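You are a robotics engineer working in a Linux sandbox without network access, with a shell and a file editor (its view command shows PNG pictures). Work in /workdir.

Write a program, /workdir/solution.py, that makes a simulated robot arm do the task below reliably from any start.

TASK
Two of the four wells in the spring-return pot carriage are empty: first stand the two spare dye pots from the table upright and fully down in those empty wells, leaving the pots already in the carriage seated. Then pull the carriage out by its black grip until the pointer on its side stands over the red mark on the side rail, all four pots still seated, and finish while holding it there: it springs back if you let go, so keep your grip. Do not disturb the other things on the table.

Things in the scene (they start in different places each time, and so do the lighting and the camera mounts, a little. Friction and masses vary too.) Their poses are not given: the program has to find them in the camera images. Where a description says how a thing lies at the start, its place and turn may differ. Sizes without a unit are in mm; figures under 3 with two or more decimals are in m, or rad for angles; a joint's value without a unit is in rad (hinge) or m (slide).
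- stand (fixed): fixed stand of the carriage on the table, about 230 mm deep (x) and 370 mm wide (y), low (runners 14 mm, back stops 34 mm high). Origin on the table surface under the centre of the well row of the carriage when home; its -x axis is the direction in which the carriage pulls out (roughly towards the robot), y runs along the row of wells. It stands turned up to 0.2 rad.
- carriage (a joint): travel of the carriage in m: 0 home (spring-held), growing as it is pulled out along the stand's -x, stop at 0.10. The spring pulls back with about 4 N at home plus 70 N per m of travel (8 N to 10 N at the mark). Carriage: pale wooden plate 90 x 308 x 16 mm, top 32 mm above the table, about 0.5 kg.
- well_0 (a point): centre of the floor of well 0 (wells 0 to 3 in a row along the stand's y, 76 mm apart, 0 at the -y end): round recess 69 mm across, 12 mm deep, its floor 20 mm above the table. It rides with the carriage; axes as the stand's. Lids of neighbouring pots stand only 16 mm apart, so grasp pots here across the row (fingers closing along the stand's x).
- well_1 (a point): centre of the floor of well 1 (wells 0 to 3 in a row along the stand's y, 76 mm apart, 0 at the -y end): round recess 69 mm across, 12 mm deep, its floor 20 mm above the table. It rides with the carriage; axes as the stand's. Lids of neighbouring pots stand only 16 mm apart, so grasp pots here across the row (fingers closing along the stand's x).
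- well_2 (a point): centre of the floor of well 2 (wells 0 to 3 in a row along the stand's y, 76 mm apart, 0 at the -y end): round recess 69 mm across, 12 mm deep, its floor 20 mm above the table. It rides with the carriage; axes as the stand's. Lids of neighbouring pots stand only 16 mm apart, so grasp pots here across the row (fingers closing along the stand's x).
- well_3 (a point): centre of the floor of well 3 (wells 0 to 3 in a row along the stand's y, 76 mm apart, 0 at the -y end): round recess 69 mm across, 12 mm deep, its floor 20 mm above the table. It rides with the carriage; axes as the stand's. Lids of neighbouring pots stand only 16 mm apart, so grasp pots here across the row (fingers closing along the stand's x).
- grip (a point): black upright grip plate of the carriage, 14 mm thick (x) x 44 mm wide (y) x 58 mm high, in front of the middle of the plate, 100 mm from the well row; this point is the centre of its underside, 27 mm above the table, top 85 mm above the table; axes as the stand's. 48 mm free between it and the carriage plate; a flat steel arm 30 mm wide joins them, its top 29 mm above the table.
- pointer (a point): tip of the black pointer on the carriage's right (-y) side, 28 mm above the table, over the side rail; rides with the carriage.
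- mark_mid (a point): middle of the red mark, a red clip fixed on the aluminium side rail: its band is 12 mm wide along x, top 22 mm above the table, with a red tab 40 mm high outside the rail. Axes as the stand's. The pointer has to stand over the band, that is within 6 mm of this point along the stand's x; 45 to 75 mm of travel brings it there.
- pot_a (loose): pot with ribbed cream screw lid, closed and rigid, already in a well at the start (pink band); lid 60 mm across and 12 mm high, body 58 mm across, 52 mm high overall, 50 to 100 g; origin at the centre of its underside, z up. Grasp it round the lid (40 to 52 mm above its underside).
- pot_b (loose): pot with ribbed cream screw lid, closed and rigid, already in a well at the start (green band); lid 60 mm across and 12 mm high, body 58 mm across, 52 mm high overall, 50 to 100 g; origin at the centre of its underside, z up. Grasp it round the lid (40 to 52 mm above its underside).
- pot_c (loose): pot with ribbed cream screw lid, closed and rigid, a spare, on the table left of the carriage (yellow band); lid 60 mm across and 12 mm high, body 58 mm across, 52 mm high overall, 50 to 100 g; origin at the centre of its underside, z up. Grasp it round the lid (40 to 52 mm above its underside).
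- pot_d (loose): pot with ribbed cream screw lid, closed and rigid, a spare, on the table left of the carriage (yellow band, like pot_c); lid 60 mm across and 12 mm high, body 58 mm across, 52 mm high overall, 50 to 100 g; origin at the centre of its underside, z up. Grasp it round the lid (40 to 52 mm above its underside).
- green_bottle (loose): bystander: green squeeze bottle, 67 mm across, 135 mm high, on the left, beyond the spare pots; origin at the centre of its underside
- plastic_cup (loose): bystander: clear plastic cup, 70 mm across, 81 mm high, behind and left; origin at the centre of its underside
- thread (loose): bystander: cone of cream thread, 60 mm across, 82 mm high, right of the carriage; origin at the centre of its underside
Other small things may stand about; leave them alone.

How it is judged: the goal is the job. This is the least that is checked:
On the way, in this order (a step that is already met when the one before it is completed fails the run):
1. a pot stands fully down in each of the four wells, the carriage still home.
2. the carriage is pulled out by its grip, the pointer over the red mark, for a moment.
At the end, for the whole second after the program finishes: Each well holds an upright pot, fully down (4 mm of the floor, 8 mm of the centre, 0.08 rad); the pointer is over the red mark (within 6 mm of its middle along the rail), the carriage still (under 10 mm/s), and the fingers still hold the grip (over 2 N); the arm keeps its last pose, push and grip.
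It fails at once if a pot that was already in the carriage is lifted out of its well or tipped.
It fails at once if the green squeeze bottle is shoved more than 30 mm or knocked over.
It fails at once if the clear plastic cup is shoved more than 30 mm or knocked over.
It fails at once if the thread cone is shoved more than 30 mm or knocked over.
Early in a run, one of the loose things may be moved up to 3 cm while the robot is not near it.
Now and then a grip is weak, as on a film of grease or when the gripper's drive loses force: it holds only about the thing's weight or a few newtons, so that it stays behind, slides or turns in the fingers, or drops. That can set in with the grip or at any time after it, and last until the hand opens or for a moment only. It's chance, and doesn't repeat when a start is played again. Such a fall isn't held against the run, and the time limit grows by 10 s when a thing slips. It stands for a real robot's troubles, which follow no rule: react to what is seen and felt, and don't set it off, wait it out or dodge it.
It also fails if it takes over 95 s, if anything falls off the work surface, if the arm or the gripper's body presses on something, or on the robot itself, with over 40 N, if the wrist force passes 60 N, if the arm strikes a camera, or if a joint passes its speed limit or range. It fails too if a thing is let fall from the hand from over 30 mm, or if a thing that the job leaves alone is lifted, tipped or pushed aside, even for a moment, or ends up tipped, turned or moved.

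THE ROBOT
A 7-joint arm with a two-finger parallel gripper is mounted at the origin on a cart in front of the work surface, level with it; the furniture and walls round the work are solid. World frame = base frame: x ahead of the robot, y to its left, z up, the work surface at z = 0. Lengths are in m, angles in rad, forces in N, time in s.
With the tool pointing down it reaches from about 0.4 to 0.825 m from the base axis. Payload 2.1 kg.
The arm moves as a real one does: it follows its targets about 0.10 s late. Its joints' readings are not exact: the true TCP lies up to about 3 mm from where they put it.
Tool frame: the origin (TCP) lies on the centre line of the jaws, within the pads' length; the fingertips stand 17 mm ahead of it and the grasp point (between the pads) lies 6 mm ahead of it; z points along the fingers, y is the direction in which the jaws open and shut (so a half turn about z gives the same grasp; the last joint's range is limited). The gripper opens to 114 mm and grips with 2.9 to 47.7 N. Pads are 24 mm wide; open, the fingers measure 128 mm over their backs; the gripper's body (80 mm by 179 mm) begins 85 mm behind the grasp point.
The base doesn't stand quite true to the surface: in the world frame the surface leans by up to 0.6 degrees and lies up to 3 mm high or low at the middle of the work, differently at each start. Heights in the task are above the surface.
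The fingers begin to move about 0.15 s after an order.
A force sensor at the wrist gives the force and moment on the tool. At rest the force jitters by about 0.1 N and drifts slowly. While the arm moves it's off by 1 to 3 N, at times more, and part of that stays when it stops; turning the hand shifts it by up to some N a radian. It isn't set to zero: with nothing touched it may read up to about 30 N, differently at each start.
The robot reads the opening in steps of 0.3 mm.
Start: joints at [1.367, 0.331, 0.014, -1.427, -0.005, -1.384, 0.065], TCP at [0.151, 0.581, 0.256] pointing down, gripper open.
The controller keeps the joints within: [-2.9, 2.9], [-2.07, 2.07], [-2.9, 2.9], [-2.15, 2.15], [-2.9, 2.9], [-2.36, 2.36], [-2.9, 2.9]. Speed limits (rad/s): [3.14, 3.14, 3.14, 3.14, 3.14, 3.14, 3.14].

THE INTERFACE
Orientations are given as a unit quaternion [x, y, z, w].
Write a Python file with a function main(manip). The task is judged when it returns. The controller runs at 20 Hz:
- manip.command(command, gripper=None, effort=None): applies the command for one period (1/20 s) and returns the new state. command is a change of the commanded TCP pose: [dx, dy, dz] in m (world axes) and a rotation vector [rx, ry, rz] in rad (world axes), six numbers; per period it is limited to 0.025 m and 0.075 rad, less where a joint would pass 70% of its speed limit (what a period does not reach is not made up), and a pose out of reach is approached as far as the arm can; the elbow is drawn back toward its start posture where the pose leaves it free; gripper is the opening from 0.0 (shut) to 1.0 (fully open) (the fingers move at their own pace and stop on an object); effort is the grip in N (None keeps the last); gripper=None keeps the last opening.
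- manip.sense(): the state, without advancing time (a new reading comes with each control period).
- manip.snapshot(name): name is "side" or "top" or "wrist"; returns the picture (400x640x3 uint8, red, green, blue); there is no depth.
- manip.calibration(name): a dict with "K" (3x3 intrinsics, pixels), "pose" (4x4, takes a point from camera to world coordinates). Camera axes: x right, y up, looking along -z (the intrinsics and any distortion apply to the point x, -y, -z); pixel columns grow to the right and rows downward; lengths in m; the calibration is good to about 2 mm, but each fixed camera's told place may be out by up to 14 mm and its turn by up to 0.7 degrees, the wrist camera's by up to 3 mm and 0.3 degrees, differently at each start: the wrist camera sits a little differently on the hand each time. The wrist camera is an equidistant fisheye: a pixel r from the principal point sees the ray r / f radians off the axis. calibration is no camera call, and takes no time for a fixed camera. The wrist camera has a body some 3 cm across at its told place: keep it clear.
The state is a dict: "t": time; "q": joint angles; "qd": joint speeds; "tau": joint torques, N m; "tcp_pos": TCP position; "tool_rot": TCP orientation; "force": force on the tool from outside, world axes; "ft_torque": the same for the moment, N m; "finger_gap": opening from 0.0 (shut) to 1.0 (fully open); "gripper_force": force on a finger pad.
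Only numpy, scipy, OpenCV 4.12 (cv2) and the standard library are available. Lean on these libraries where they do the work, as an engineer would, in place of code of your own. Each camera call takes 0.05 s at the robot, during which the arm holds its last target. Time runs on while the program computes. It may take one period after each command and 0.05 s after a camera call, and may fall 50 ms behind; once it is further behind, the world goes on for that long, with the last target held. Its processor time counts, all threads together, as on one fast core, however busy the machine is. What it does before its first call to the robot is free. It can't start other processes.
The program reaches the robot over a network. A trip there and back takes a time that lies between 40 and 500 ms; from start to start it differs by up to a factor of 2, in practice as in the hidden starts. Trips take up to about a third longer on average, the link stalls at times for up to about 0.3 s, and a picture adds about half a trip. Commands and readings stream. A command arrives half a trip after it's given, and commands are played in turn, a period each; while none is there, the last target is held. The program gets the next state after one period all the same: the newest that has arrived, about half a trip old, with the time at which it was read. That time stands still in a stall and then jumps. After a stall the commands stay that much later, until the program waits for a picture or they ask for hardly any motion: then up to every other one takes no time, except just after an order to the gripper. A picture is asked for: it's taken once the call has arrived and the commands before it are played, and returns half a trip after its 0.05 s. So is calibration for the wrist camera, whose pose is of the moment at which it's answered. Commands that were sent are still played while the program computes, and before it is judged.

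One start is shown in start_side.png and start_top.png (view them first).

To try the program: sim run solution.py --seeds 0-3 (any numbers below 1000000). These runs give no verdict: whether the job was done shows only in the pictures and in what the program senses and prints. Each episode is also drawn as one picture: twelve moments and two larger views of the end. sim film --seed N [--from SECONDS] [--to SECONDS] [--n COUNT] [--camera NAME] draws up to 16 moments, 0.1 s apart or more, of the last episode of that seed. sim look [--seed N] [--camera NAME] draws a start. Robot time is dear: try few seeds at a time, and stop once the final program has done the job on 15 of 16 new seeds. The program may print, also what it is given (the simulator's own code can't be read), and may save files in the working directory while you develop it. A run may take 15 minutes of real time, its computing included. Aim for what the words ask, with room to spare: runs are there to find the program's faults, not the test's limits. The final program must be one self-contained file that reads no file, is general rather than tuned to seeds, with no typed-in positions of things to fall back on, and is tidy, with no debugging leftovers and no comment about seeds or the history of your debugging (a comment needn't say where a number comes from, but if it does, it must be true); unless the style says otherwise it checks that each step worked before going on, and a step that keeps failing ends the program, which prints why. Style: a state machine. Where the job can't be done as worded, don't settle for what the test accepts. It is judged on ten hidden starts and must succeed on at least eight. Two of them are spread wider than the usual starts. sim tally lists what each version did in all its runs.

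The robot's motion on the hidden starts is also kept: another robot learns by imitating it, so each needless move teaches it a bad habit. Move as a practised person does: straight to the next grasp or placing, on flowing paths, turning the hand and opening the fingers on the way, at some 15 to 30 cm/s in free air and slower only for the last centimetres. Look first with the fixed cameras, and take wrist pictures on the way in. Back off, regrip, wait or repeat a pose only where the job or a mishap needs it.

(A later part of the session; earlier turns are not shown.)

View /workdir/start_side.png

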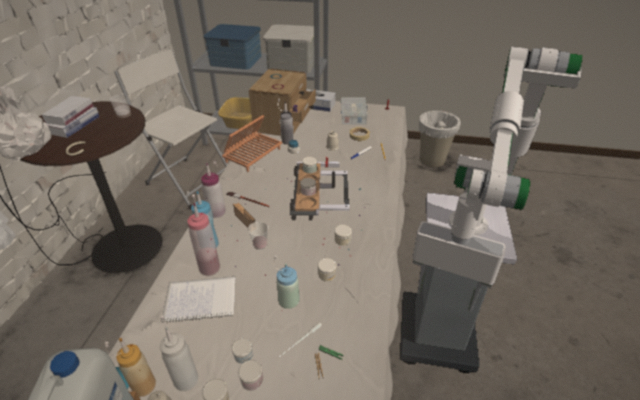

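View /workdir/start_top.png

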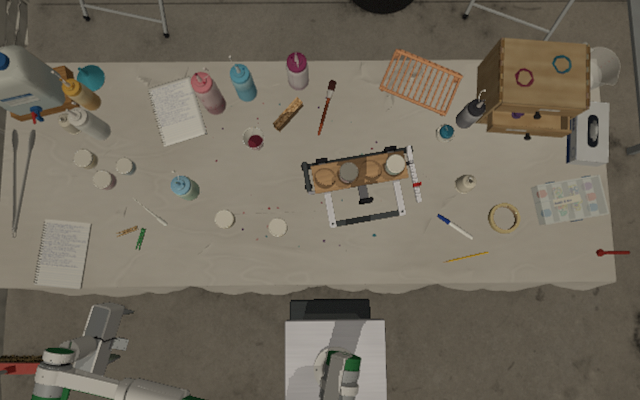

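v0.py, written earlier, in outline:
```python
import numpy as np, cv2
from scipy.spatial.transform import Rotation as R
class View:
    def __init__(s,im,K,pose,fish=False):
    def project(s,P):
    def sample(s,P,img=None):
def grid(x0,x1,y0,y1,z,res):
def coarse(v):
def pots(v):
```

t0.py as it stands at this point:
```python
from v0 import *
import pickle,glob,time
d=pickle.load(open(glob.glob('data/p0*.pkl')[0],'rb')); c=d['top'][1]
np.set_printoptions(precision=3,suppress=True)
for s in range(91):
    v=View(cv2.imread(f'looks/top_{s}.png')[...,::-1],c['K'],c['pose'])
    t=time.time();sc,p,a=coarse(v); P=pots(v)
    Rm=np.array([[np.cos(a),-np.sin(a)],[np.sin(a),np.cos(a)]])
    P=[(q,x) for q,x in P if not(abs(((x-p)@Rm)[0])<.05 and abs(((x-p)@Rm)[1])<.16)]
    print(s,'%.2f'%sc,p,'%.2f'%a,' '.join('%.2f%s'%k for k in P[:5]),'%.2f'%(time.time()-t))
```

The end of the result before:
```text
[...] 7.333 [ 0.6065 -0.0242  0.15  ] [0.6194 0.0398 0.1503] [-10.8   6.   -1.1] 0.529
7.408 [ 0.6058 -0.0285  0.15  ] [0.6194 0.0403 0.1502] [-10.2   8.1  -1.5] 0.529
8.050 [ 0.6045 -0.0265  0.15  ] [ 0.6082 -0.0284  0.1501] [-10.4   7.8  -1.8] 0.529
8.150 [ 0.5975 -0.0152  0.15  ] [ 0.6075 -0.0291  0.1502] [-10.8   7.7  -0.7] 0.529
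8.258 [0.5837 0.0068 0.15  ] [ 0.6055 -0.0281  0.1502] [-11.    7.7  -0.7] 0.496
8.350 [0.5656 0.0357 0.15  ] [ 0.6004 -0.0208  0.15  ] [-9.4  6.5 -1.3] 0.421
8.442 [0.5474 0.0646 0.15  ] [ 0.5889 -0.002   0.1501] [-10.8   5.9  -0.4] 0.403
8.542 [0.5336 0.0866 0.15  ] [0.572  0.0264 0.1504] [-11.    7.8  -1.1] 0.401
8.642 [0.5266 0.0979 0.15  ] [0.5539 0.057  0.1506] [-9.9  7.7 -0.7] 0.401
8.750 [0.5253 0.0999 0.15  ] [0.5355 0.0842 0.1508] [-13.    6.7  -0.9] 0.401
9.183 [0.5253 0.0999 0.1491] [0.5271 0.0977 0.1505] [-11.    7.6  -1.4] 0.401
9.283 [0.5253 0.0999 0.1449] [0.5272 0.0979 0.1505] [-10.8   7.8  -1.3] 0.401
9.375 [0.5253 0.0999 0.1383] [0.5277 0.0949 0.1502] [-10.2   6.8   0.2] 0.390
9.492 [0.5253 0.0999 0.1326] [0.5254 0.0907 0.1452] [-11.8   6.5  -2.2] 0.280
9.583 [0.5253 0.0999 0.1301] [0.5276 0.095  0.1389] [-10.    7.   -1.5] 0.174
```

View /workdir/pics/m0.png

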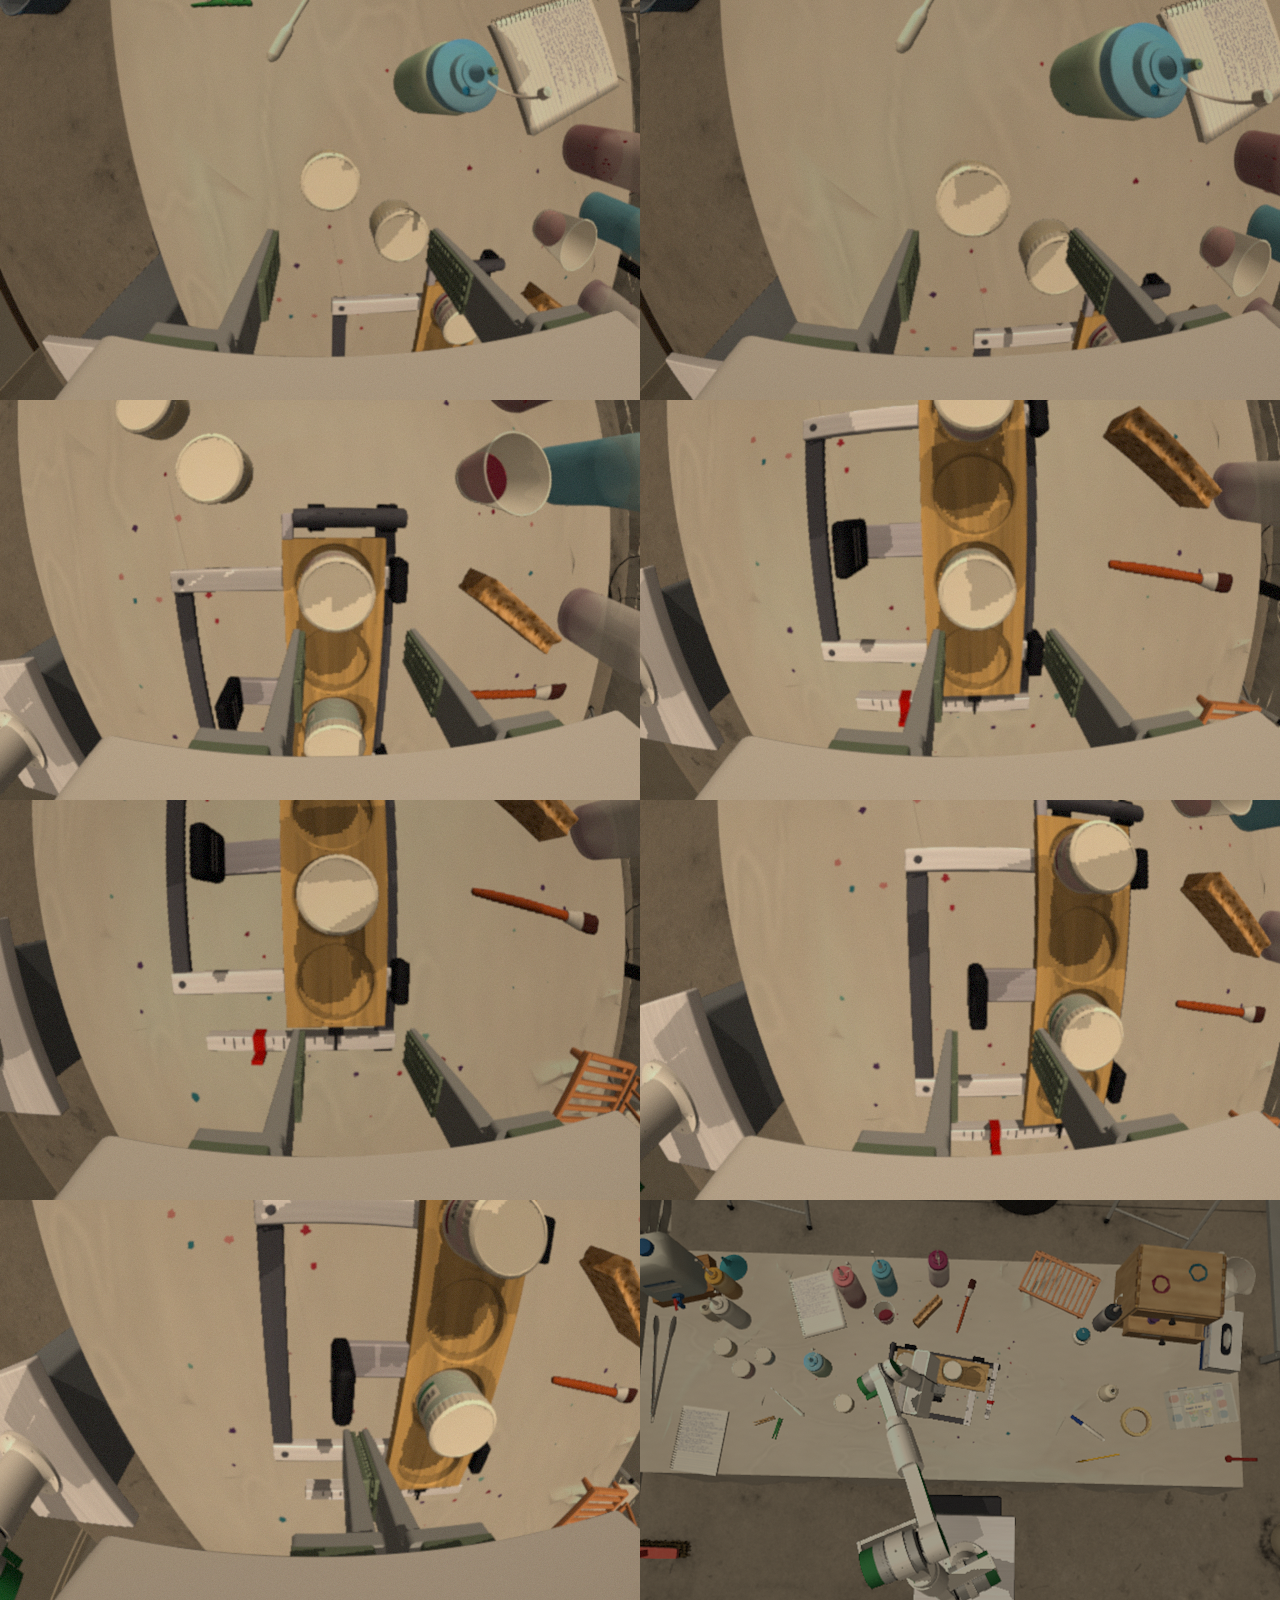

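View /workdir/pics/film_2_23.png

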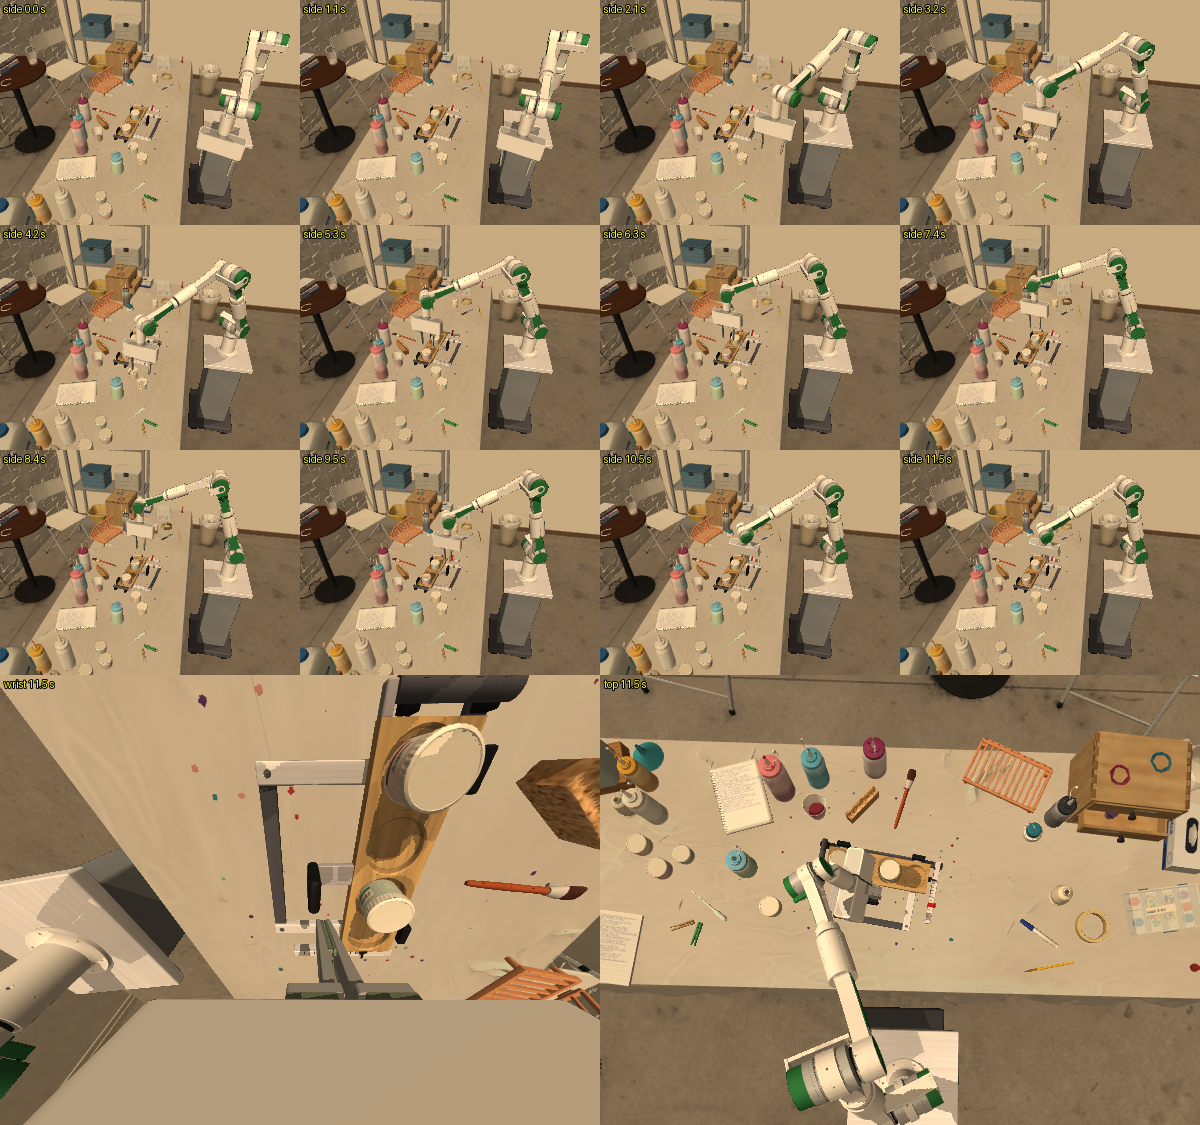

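```bash
cd /workdir; cat > t1.py <<'E'
from v0 import *
import pickle,glob
log,st=pickle.load(open(glob.glob('data/e_*')[0],'rb'))
V={l[0]:View(l[1],l[2]['K'],l[2]['pose'],l[0] not in('top','side','top2')) for l in log}
def ortho(v,c,a,hx,hy,z,res):
    x,y=np.meshgrid(np.arange(hx,-hx,-res),np.arange(hy,-hy,-res),indexing='ij')
    P=np.dstack([c[0]+x*np.cos(a)-y*np.sin(a),c[1]+x*np.sin(a)+y*np.cos(a),0*x+z])
    return cv2.remap(v.im,v.project(P).astype(np.float32),None,cv2.INTER_CUBIC)[...,::-1]
a=[ortho(V[n],(.624,.084),-.18,.17,.23,.032,.0006) for n in('w3','w1','w0','grip')]
cv2.imwrite('pics/m0.png',np.vstack([np.hstack(a[:2]),np.hstack(a[2:])]))
z=lambda n,u,v:cv2.resize(V[n].im[v-50:v+50,u-50:u+50,::-1],None,fx=5,fy=5,interpolation=cv2.INTER_CUBIC)
cv2.imwrite('pics/m1.png',np.vstack([np.hstack([z('pot_lo',332,200),z('pot_hi',330,182),z('w3',212,68)]),np.hstack([z('w0',337,95),z('griptilt',458,220),z('w0',300,240)])]))
E
python3 t1.py
```

View /workdir/pics/m0.png

View /workdir/pics/m1.png

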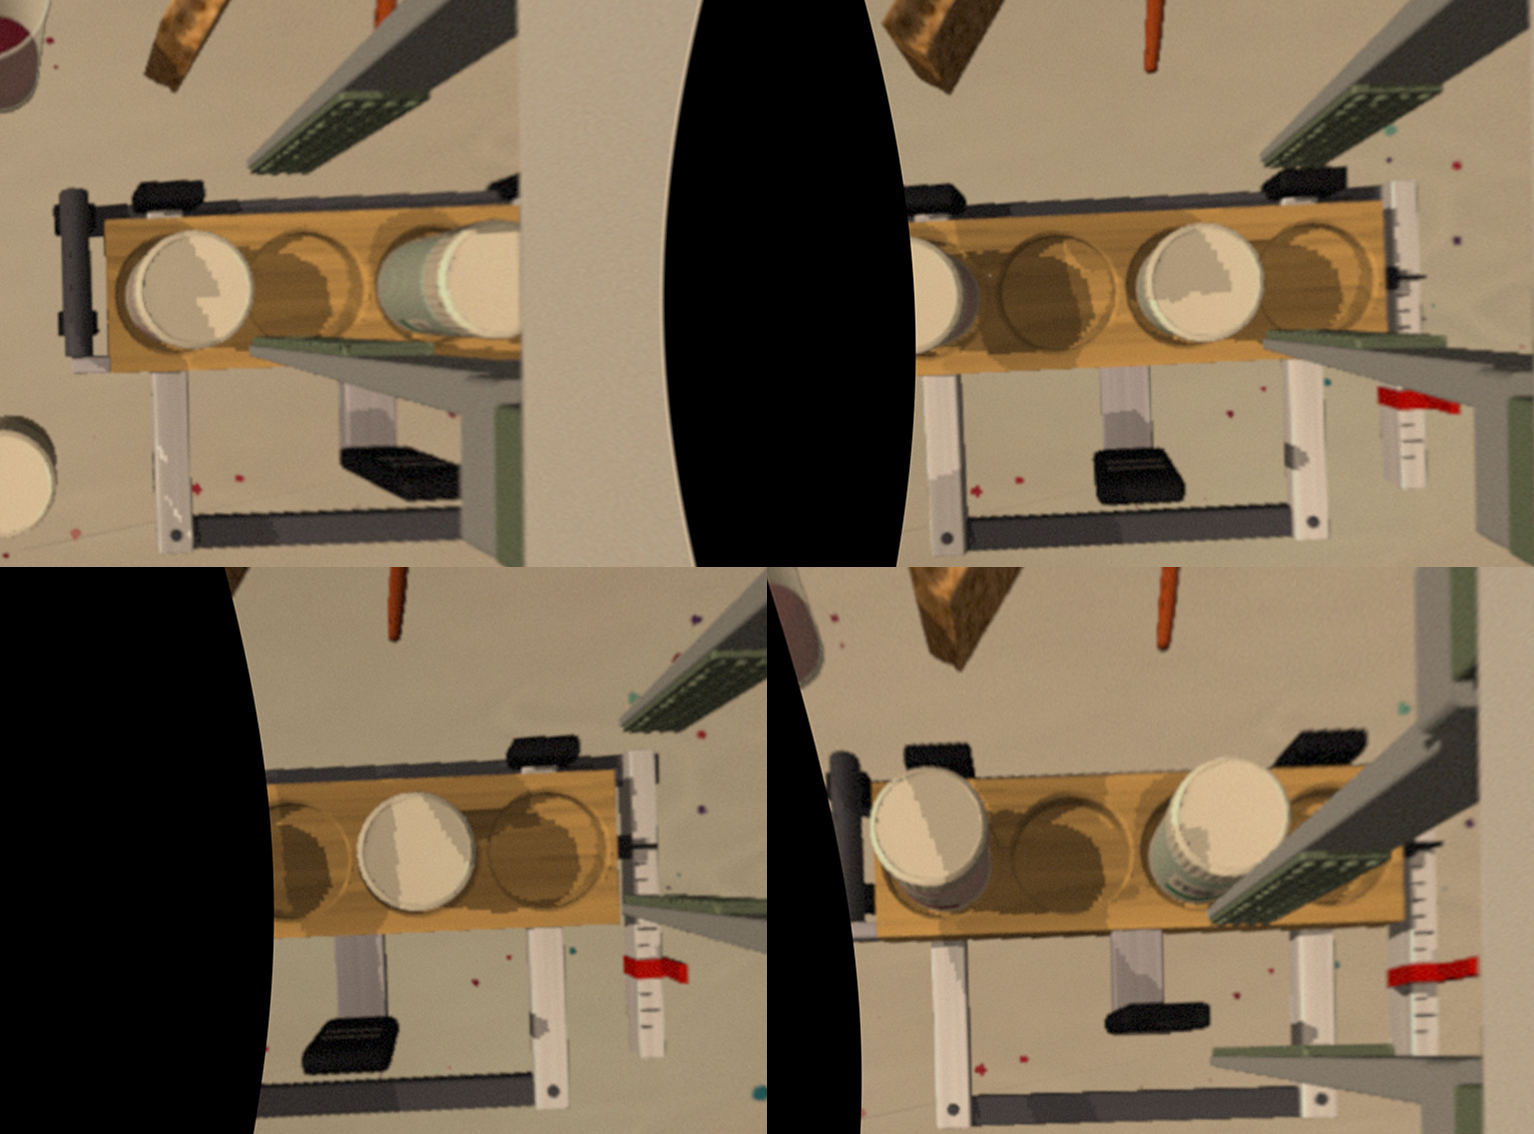

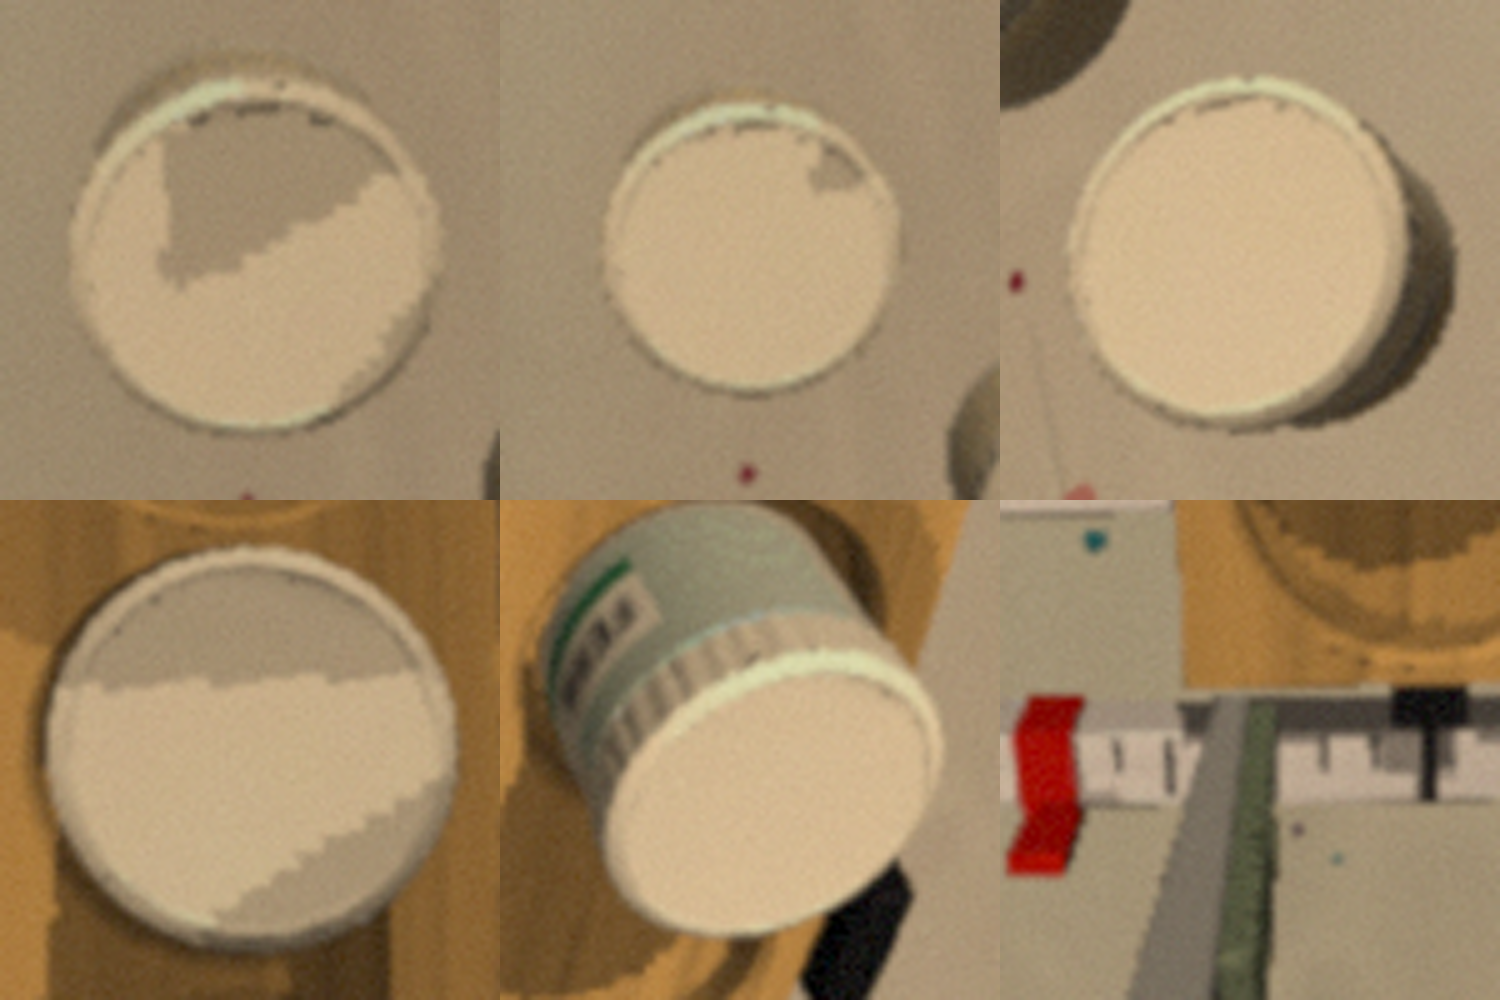

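```bash
cd /workdir; cat > vis.py <<'E'
from dataclasses import dataclass, replace

import cv2
import numpy as np
from scipy.interpolate import BSpline
from scipy.ndimage import gaussian_filter1d, map_coordinates
from scipy.optimize import least_squares, minimize
from scipy.spatial.transform import Rotation

# The things, in m.
PLATE_HALF = np.array([0.045, 0.154])
PLATE_TOP = 0.032
PLATE_THICKNESS = 0.016
WELL_Y = (np.arange(4) - 1.5) * 0.076
WELL_FLOOR = 0.020
GRIP_X = -0.100
GRIP_THICKNESS = 0.014
RAIL_Y = -0.174
MARK_TOP = 0.022
POT_HEIGHT = 0.052
LID_RADIUS = 0.030
LID_EDGES = ((0.0265, 0.0), (0.030, 0.003))  # (radius, depth below the lid's top)

UP = np.array([0.0, 0.0, 1.0])


def unit(angle):
    return np.stack([np.cos(angle), np.sin(angle), np.zeros_like(angle)], axis=-1)


@dataclass
class Frame:
    """A level frame on the table, such as the stand's."""
    origin: np.ndarray
    yaw: float = 0.0

    def axes(self):
        return np.array([unit(self.yaw), unit(self.yaw + np.pi / 2), UP])

    def to_world(self, points):
        return np.asarray(points) @ self.axes() + self.origin

    def to_local(self, points):
        return (points - self.origin) @ self.axes().T

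    def grid(self, half_x, half_y, z, step):
        x, y = np.meshgrid(np.arange(-half_x, half_x, step), np.arange(-half_y, half_y, step), indexing="ij")
        return self.to_world(np.dstack([x, y, np.full_like(x, z)]))


class View:
    """A picture with its camera, to be read at points of the world."""

    def __init__(self, image, K, pose, fisheye=False, hidden=None):
        self.image = image.astype(np.float32)
        self.K, self.pose, self.fisheye = K, pose, fisheye
        self.eye = pose[:3, 3]
        self.clear = np.ones(image.shape[:2], np.float32)

    def project(self, points):
        ray = (points - self.eye) @ self.pose[:3, :3] * [1, -1, -1]
        xy, depth = ray[..., :2], ray[..., 2:]
        if self.fisheye:
            r = np.linalg.norm(xy, axis=-1, keepdims=True) + 1e-12
            xy = xy * np.arctan2(r, depth) / r
        else:
            xy = xy / depth
        return xy * np.diag(self.K)[:2] + self.K[:2, 2]

    def pixel_size(self, point):
        return np.linalg.norm(point - self.eye) / self.K[0, 0]

    def read(self, points):
        """Colours at a 2-D array of points, and whether each point is in sight."""
        pixels = self.project(points).astype(np.float32)
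        colour = cv2.remap(self.image, pixels, None, cv2.INTER_LINEAR, borderMode=cv2.BORDER_REPLICATE)
        return colour, cv2.remap(self.clear, pixels, None, cv2.INTER_NEAREST) > 0

    def balanced(self, points):
        """As read(), with colours relative to the table cloth's."""
        colour, seen = self.read(points)
        return colour / self.cloth, seen

    @property
    def cloth(self):
        if not hasattr(self, "_c"):
            below = self.eye * [1, 1, 0] if self.fisheye else np.array([0.6, 0.0, 0.0])
            colour, seen = self.read(Frame(below).grid(0.2, 0.3, 0.0, 0.01))
            self._c = np.median(colour[seen], axis=0)
        return self._c


def yellowness(colour):
    return (colour[..., 0] + colour[..., 1]) / 2 - colour[..., 2]


def woodiness(colour):
    """Yellowness whatever the shadow: about 0 on cloth, metal and lids."""
    return yellowness(colour) / (colour.mean(axis=-1) + 0.1)


def find_carriage(view):
    """Rough frame of the stand, by matching the wooden plate over the whole work area."""
    step = 0.004
    points = Frame(np.array([0.62, 0.0, 0.0])).grid(0.34, 0.55, PLATE_TOP, step)
    wood = np.clip(woodiness(view.balanced(points)[0]) / 0.25, 0, 1).astype(np.float32)
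    patch = Frame(np.zeros(3)).grid(0.1, 0.192, 0.0, step)
    best = (0.0, None)
    for yaw in np.arange(-0.4, 0.41, 0.02):
        local = Frame(np.zeros(3), yaw).to_local(patch)[..., :2]
        template = (np.abs(local) < PLATE_HALF).all(axis=-1).astype(np.float32)
        for y in WELL_Y:
            template[np.linalg.norm(local - [0, y], axis=-1) < LID_RADIUS] = 0.5
        _, score, _, (j, i) = cv2.minMaxLoc(cv2.matchTemplate(wood, template, cv2.TM_CCOEFF_NORMED))
        if score > best[0]:
            best = (score, Frame((points[i, j] - patch[0, 0]) * [1, 1, 0], yaw))
    return best[1] if best[0] > 0.55 else None


def plate_outline():
    """Points round the plate's top edge and their outward normals, in the carriage's frame."""
    points, normals = [], []
    for axis in (0, 1):
        for side in (-1, 1):
            span = PLATE_HALF[1 - axis] - 0.004
            for along in np.arange(-span, span, 0.003):
                normal = side * np.eye(3)[axis]
                points.append(normal * PLATE_HALF[axis] + np.eye(3)[1 - axis] * along + UP * PLATE_TOP)
                normals.append(normal)
    return np.array(points), np.array(normals)


def fit_carriage(view, guess, reaches, spread):
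    """Fits the plate's outline, searching each of `reaches` across the edges in turn.

    `spread` is how far x, y, z and yaw of the guess may be out.
    Returns the frame and the number of edge points that agree with it on the sides and on the ends.
    """
    outline, normals = plate_outline()
    pixel = view.pixel_size(guess.origin)
    start = np.r_[guess.origin, guess.yaw]
    pose = start
    for reach in reaches:
        frame = Frame(pose[:3], pose[3])
        facing = np.sum((frame.to_local(view.eye) - outline) * normals, axis=1) > 0
        model = outline - np.outer(facing, UP) * PLATE_THICKNESS
        offsets = np.arange(-reach - 3 * pixel, reach + 3 * pixel, pixel / 4)
        rays = frame.to_world(model[:, None] + offsets[:, None] * normals[:, None])
        colour, seen = view.balanced(rays)
        wood = np.clip(woodiness(colour), 0.05, 0.25)
        fall = (wood[:, :-20] - wood[:, 20:]) * seen[:, :-20] * seen[:, 20:]
        fall = np.pad(fall, ((0, 0), (10, 10)))
        slope = -gaussian_filter1d(yellowness(colour), 2, axis=1, order=1)
        at = np.argmax(slope * fall ** 2, axis=1)
        rows = np.flatnonzero(fall[np.arange(len(at)), at] > 0.1)
        sight = rays[rows, at[rows]] - view.eye

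        def misses(pose):
            frame = Frame(pose[:3], pose[3])
            drop = (pose[2] + model[rows, 2] - view.eye[2]) / sight[:, 2]
            hits = frame.to_local(view.eye + sight * drop[:, None])
            return np.sum((hits - model[rows]) * normals[rows], axis=1) / pixel

        pose = least_squares(lambda p: np.r_[misses(p), (p - start) / spread], pose, x_scale=0.001,
                             loss="soft_l1" if reach > 6 * pixel else "cauchy", f_scale=0.7).x
    good = rows[np.abs(misses(pose)) < 1.5]
    ends = int(np.count_nonzero(normals[good, 1]))
    return Frame(pose[:3], pose[3]), len(good) - ends, ends


def edge_field(colour, seen, blur):
    """Edge direction as a complex number of doubled angle, whose size saturates at 1."""
    light = cv2.GaussianBlur(np.log(colour + 0.1).astype(np.float32), (0, 0), blur)
    slope = (np.gradient(light, axis=0) + 1j * np.gradient(light, axis=1)) * blur
    field = np.sum(slope ** 2, axis=-1) / (np.sum(np.abs(slope) ** 2, axis=-1) + 0.0004)
    return field * seen


def find_lids(view, centre, half_x, half_y, top):
    """Round edges of a lid's size at height `top`, as (score, centre), the best first."""
    step = 0.002 if not view.fisheye else 0.001
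    points = Frame(centre * [1, 1, 0]).grid(half_x + 0.04, half_y + 0.04, top, step)
    colour, seen = view.balanced(points)
    field = edge_field(colour, seen, 1.0)
    n = round(0.036 / step)
    ring = np.add.outer(np.arange(-n, n + 1), 1j * np.arange(-n, n + 1)) * step
    weight = np.exp(-0.5 * ((np.abs(ring) - 0.029) / 0.0015) ** 2)
    kernel = weight / weight.sum() * np.exp(2j * np.angle(ring))
    score = sum(cv2.filter2D(part(field).astype(np.float32), -1, part(kernel), borderType=cv2.BORDER_CONSTANT)
                for part in (np.real, np.imag))
    tint = np.ptp(colour, axis=-1) / colour.mean(axis=-1)
    cream = ((tint < 0.2) & (colour.mean(axis=-1) > 0.7)).astype(np.float32)
    disc = np.abs(ring) < 0.024
    score *= cv2.filter2D(cream, -1, disc / disc.sum()) > 0.8
    lids = []
    while len(lids) < 8:
        _, best, _, (j, i) = cv2.minMaxLoc(score)
        if best < 0.2:
            break
        lids.append((best, points[i, j]))
        cv2.circle(score, (j, i), round(0.05 / step), 0, -1)
    return lids
E
cat > t2.py <<'E'
from vis import *
import pickle,glob,time
d=pickle.load(open(glob.glob('data/p0*.pkl')[0],'rb')); c=d['top'][1]
np.set_printoptions(precision=3,suppress=True)
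for s in range(91):
    v=View(cv2.imread(f'looks/top_{s}.png')[...,::-1],c['K'],c['pose'])
    t=time.time();f=find_carriage(v); f,n,e=fit_carriage(v,f,(.008,.004),[.02,.02,1e-4,.1])
    P=find_lids(v,np.array([.58,.2,0]),.3,.45,.052)
    P=[(q,x) for q,x in P if not (abs(f.to_local(x)[:2])<PLATE_HALF).all() and np.hypot(*x[:2])<.87]
    w=[np.median(woodiness(v.balanced(Frame(f.to_world([0,y,0])).grid(.012,.012,.06,.003))[0])) for y in WELL_Y]
    print(s,n,e,np.round(w,2),' '.join('%.2f'%k[0] for k in P[:5]),P[2][1][:2] if len(P)>2 else '','%.2f'%(time.time()-t))
log,st=pickle.load(open(glob.glob('data/e_*')[0],'rb'))
V={l[0]:View(l[1],l[2]['K'],l[2]['pose'],l[0] not in('top','side','top2')) for l in log}
np.set_printoptions(precision=4)
f0=find_carriage(V['top']); f0=fit_carriage(V['top'],f0,(.008,.004),[.02,.02,1e-4,.1]); print(f0)
for n in('w3','w1','w0','grip','griptilt'):
    t=time.time();print(n,fit_carriage(V[n],f0[0],(.035,.008,.003),[.03,.03,.005,.03]),time.time()-t)
for n in('pot_hi','pot_lo','w3'):
    t=time.time();print(n,find_lids(V[n],np.array([.52,.38,0]),.08,.08,.052),time.time()-t)
E
python3 t2.py
```

```text
0 200 56 [ 0.29 -0.   -0.    0.29] 0.72 0.67 0.30 [ 0.436 -0.142] 0.12
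1 200 56 [0.33 0.01 0.34 0.01] 0.86 0.77 0.35 0.30 [ 0.548 -0.194] 0.11
2 200 56 [-0.    0.32 -0.    0.32] 0.79 0.75 0.31 [ 0.476 -0.152] 0.11
3 200 56 [0.29 0.   0.29 0.  ] 0.65 0.53 0.34 [ 0.476 -0.042] 0.11
4 200 56 [ 0.36 -0.02 -0.02  0.37] 0.89 0.86 0.32 0.28 [0.422 0.098] 0.12
5 200 56 [0.4  0.4  0.01 0.01] 0.86 0.84 0.32 0.31 [0.512 0.054] 0.11
6 200 56 [ 0.29 -0.04 -0.04  0.29] 0.89 0.88 0.33 0.32 0.30 [0.484 0.04 ] 0.11
7 200 52 [0.01 0.4  0.02 0.42] 0.89 0.82 0.32 0.32 0.31 [ 0.504 -0.098] 0.11
8 200 56 [0.39 0.03 0.39 0.03] 0.83 0.83 0.30 0.29 [0.532 0.084] 0.11
9 200 56 [0.39 0.01 0.01 0.4 ] 0.86 0.84 0.32 0.30 [ 0.474 -0.026] 0.11
10 200 54 [0.01 0.31 0.31 0.01] 0.77 0.67 0.31 0.30 [ 0.55  -0.162] 0.11
11 200 56 [0.01 0.31 0.31 0.01] 0.83 0.80 0.31 [0.404 0.046] 0.12
12 200 56 [0.37 0.37 0.02 0.02] 0.86 0.80 0.33 0.31 [0.472 0.01 ] 0.11
13 200 54 [0.01 0.31 0.02 0.31] 0.73 0.70 0.38 [ 0.57  -0.164] 0.11
14 200 51 [-0.01  0.3   0.31 -0.  ] 0.84 0.84 0.31 [ 0.498 -0.126] 0.11
15 200 49 [-0.04  0.33  0.33 -0.04] 0.91 0.88 0.30 0.29 [0.578 0.188] 0.12
16 200 56 [0.   0.38 0.01 0.39] 0.85 0.84 0.32 0.30 [0.594 0.15 ] 0.12
17 200 56 [0.35 0.06 0.06 0.35] 0.83 0.83 0.34 0.33 [ 0.594 -0.13 ] 0.11
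18 200 56 [0.   0.31 0.31 0.  ] 0.62 0.60 0.27 [ 0.492 -0.028] 0.11
19 200 56 [0.37 0.03 0.36 0.03] 0.79 0.77 0.31 [0.54  0.056] 0.12
20 200 56 [ 0.32  0.32  0.   -0.  ] 0.82 0.79 0.32 0.31 [ 0.526 -0.136] 0.12
21 200 56 [0.34 0.02 0.02 0.33] 0.83 0.81 0.29 [0.492 0.112] 0.11
22 200 56 [0.34 0.01 0.01 0.34] 0.85 0.85 0.35 0.33 [ 0.574 -0.072] 0.11
23 200 52 [ 0.34 -0.01  0.33 -0.  ] 0.82 0.72 0.33 0.32 [0.544 0.01 ] 0.11
24 200 56 [-0.04  0.31  0.31 -0.04] 0.91 0.90 0.34 0.34 0.31 [ 0.48  -0.016] 0.11
25 200 56 [ 0.26 -0.01  0.28 -0.01] 0.85 0.77 0.31 [0.528 0.082] 0.11
26 200 56 [0.01 0.02 0.34 0.34] 0.84 0.83 0.35 0.33 [ 0.546 -0.046] 0.11
27 200 56 [0.03 0.38 0.03 0.39] 0.83 0.83 0.30 0.29 [ 0.57  -0.068] 0.11
28 200 56 [ 0.35 -0.01 -0.    0.36] 0.89 0.87 0.30 0.29 [ 0.55  -0.114] 0.11
29 200 56 [0.34 0.34 0.01 0.01] 0.77 0.74 0.36 0.34 [ 0.53  -0.122] 0.11
30 200 56 [0.34 0.34 0.   0.01] 0.80 0.77 0.32 [ 0.55 -0.07] 0.11
31 200 56 [0.4  0.4  0.05 0.05] 0.85 0.81 0.38 0.34 0.33 [ 0.58 -0.18] 0.11
32 200 56 [ 0.34 -0.04 -0.04  0.35] 0.89 0.89 0.40 0.29 [ 0.548 -0.042] 0.11
33 200 54 [-0.04  0.32 -0.04  0.32] 0.90 0.89 0.37 0.32 0.30 [ 0.524 -0.104] 0.11
34 200 56 [0.32 0.04 0.32 0.04] 0.86 0.86 0.30 0.30 [0.48  0.054] 0.11
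35 200 56 [0.31 0.31 0.01 0.01] 0.82 0.81 0.31 0.29 [ 0.478 -0.098] 0.11
36 200 56 [0.36 0.02 0.36 0.02] 0.84 0.83 0.34 0.34 0.32 [ 0.536 -0.174] 0.11
37 200 52 [ 0.01  0.37 -0.    0.37] 0.85 0.83 0.38 0.28 [ 0.518 -0.232] 0.11
38 200 56 [ 0.33 -0.   -0.01  0.34] 0.88 0.86 0.37 0.34 [ 0.512 -0.146] 0.11
39 200 56 [0.41 0.02 0.02 0.39] 0.87 0.84 0.33 0.32 [0.48 0.03] 0.11
40 200 56 [0.32 0.01 0.02 0.33] 0.82 0.77 0.29 0.27 [0.444 0.12 ] 0.11
41 200 52 [0.   0.   0.28 0.23] 0.61 0.59 0.35 [ 0.524 -0.024] 0.11
42 200 56 [ 0.35  0.35 -0.01 -0.01] 0.87 0.86 0.37 0.32 0.30 [ 0.458 -0.098] 0.11
43 200 50 [0.04 0.38 0.38 0.03] 0.85 0.85 0.31 0.31 [ 0.594 -0.208] 0.11
44 200 55 [-0.    0.35  0.04  0.34] 0.81 0.80 0.32 [ 0.55 -0.17] 0.11
45 200 56 [ 0.32 -0.    0.32 -0.  ] 0.80 0.79 0.31 [ 0.552 -0.07 ] 0.11
46 200 56 [0.38 0.02 0.02 0.37] 0.88 0.83 0.30 0.29 [ 0.514 -0.12 ] 0.11
47 200 53 [0.37 0.35 0.02 0.01] 0.86 0.84 0.31 0.30 [ 0.536 -0.01 ] 0.11
48 200 56 [0.02 0.02 0.4  0.4 ] 0.87 0.86 0.30 [0.524 0.16 ] 0.11
49 200 56 [0.34 0.01 0.34 0.02] 0.82 0.82 0.33 0.31 [ 0.514 -0.11 ] 0.12
50 200 56 [ 0.3 -0.  -0.   0.3] 0.76 0.68 0.31 [ 0.466 -0.026] 0.12
51 200 55 [0.01 0.01 0.41 0.4 ] 0.89 0.86 0.33 0.30 0.28 [ 0.566 -0.194] 0.11
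52 200 56 [0.01 0.01 0.32 0.31] 0.84 0.80 0.35 [0.432 0.022] 0.12
53 200 56 [0.32 0.01 0.01 0.32] 0.79 0.72 0.34 [0.486 0.08 ] 0.11
54 200 56 [0.36 0.01 0.01 0.37] 0.85 0.82 0.30 0.30 [0.446 0.094] 0.12
55 200 56 [0.43 0.06 0.06 0.42] 0.82 0.81 0.34 0.32 0.31 [ 0.528 -0.156] 0.11
56 200 55 [0.31 0.01 0.31 0.01] 0.83 0.80 0.32 [ 0.57  -0.158] 0.11
57 200 53 [0.01 0.01 0.37 0.37] 0.87 0.86 0.36 0.34 0.32 [ 0.5   -0.244] 0.12
58 200 56 [0.01 0.31 0.02 0.31] 0.82 0.76 0.31 0.29 0.28 [0.442 0.18 ] 0.11
59 200 56 [-0.01  0.42  0.41 -0.01] 0.88 0.86 0.34 0.34 0.33 [0.458 0.126] 0.11
60 200 46 [0.01 0.35 0.01 0.34] 0.84 0.83 0.32 0.32 [ 0.574 -0.246] 0.11
61 200 56 [-0.01  0.37 -0.01  0.37] 0.86 0.85 0.33 0.29 [0.534 0.158] 0.11
62 200 56 [ 0.39 -0.04 -0.03  0.39] 0.89 0.88 0.35 0.33 [0.56 0.05] 0.11
63 200 56 [0.34 0.06 0.06 0.35] 0.82 0.79 0.36 0.33 [ 0.488 -0.034] 0.11
64 200 56 [ 0.3  -0.04  0.3  -0.04] 0.89 0.88 0.34 0.31 [ 0.536 -0.022] 0.11
65 200 56 [ 0.31  0.31 -0.    0.  ] 0.86 0.81 0.33 0.31 [ 0.468 -0.14 ] 0.11
66 200 56 [0.   0.   0.34 0.33] 0.84 0.82 0.31 0.29 [0.562 0.158] 0.11
67 200 56 [0.35 0.   0.   0.36] 0.86 0.85 0.38 0.35 [ 0.454 -0.216] 0.11
68 200 56 [ 0.27 -0.    0.28 -0.  ] 0.80 0.71 0.33 0.31 [ 0.474 -0.14 ] 0.11
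69 200 56 [0.02 0.32 0.02 0.31] 0.82 0.81 0.27 [0.424 0.662] 0.11
70 200 56 [0.31 0.02 0.02 0.31] 0.85 0.84 0.30 0.30 0.29 [ 0.482 -0.178] 0.11
71 200 56 [0.03 0.25 0.03 0.28] 0.78 0.73 0.37 0.34 0.33 [ 0.532 -0.052] 0.11
72 200 56 [0.   0.29 0.29 0.  ] 0.71 0.71 0.36 0.31 [ 0.454 -0.138] 0.11
73 200 56 [0.37 0.03 0.04 0.37] 0.79 0.77 0.34 0.32 0.29 [ 0.48  -0.172] 0.11
74 200 50 [0.   0.33 0.32 0.  ] 0.81 0.79 0.32 0.30 [ 0.506 -0.168] 0.11
75 200 54 [0.07 0.38 0.39 0.07] 0.80 0.77 0.34 0.34 [ 0.508 -0.034] 0.11
76 200 56 [0.3  0.   0.31 0.  ] 0.78 0.67 0.32 [ 0.446 -0.018] 0.11
77 200 56 [0.32 0.31 0.   0.  ] 0.83 0.82 0.35 0.31 [ 0.588 -0.194] 0.11
78 200 53 [-0.04  0.24  0.24 -0.04] 0.89 0.87 0.31 0.31 [0.514 0.022] 0.11
79 200 56 [0.01 0.01 0.28 0.27] 0.81 0.80 0.28 0.28 [ 0.484 -0.11 ] 0.11
80 200 56 [0.02 0.02 0.35 0.34] 0.84 0.79 0.33 0.32 0.32 [0.444 0.038] 0.11
81 200 56 [0.   0.27 0.27 0.  ] 0.64 0.56 0.34 [ 0.45  -0.096] 0.11
82 200 53 [-0.04  0.33  0.33 -0.04] 0.88 0.87 0.30 0.29 0.29 [ 0.538 -0.024] 0.11
83 200 56 [ 0.32 -0.    0.32 -0.01] 0.87 0.85 0.33 0.33 [ 0.582 -0.19 ] 0.11
84 200 56 [0.4  0.03 0.03 0.4 ] 0.88 0.86 0.35 0.29 [ 0.544 -0.176] 0.11
85 200 56 [0.02 0.33 0.33 0.02] 0.84 0.81 0.33 0.31 [0.572 0.088] 0.11
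86 196 49 [0.01 0.26 0.27 0.01] 0.79 0.75 0.35 0.32 [ 0.584 -0.212] 0.11
87 200 56 [ 0.33  0.   -0.    0.33] 0.87 0.86 0.36 0.31 [ 0.534 -0.094] 0.11
88 200 56 [0.   0.   0.31 0.31] 0.71 0.67 0.35 0.34 [0.536 0.19 ] 0.11
89 200 56 [0.02 0.38 0.02 0.38] 0.86 0.82 0.29 0.29 [ 0.5 -0.1] 0.11
90 200 56 [ 0.26  0.26 -0.   -0.  ] 0.74 0.73 0.28 0.28 0.28 [ 0.568 -0.02 ] 0.11
(Frame(origin=array([0.6239, 0.0845, 0.    ]), yaw=np.float64(-0.16704112178957206)), 200, 50)
w3 (Frame(origin=array([0.6238, 0.0955, 0.0071]), yaw=np.float64(-0.14236967239831103)), 120, 28) 0.022845029830932617
w1 (Frame(origin=array([0.6234, 0.102 , 0.007 ]), yaw=np.float64(-0.13467348434547682)), 166, 25) 0.026210308074951172
w0 (Frame(origin=array([0.6224, 0.1013, 0.0074]), yaw=np.float64(-0.1378899946794188)), 134, 28) 0.02389979362487793
grip (Frame(origin=array([0.6228, 0.094 , 0.0078]), yaw=np.float64(-0.14569530268721187)), 131, 31) 0.02353668212890625
griptilt (Frame(origin=array([0.6231, 0.0803, 0.0072]), yaw=np.float64(-0.1428779863601074)), 121, 20) 0.02871561050415039
pot_hi [(0.7482590079307556, array([0.501, 0.407, 0.052])), (0.6931473016738892, array([0.57 , 0.335, 0.052]))] 0.021353721618652344
pot_lo [(0.7406296133995056, array([0.502, 0.408, 0.052])), (0.3995975852012634, array([0.566, 0.335, 0.052]))] 0.01938605308532715
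w3 [(0.7943092584609985, array([0.553, 0.328, 0.052])), (0.4454227089881897, array([0.5  , 0.408, 0.052]))] 0.01950216293334961
/workdir/vis.py:191: RuntimeWarning: invalid value encountered in divide
  tint = np.ptp(colour, axis=-1) / colour.mean(axis=-1)
```

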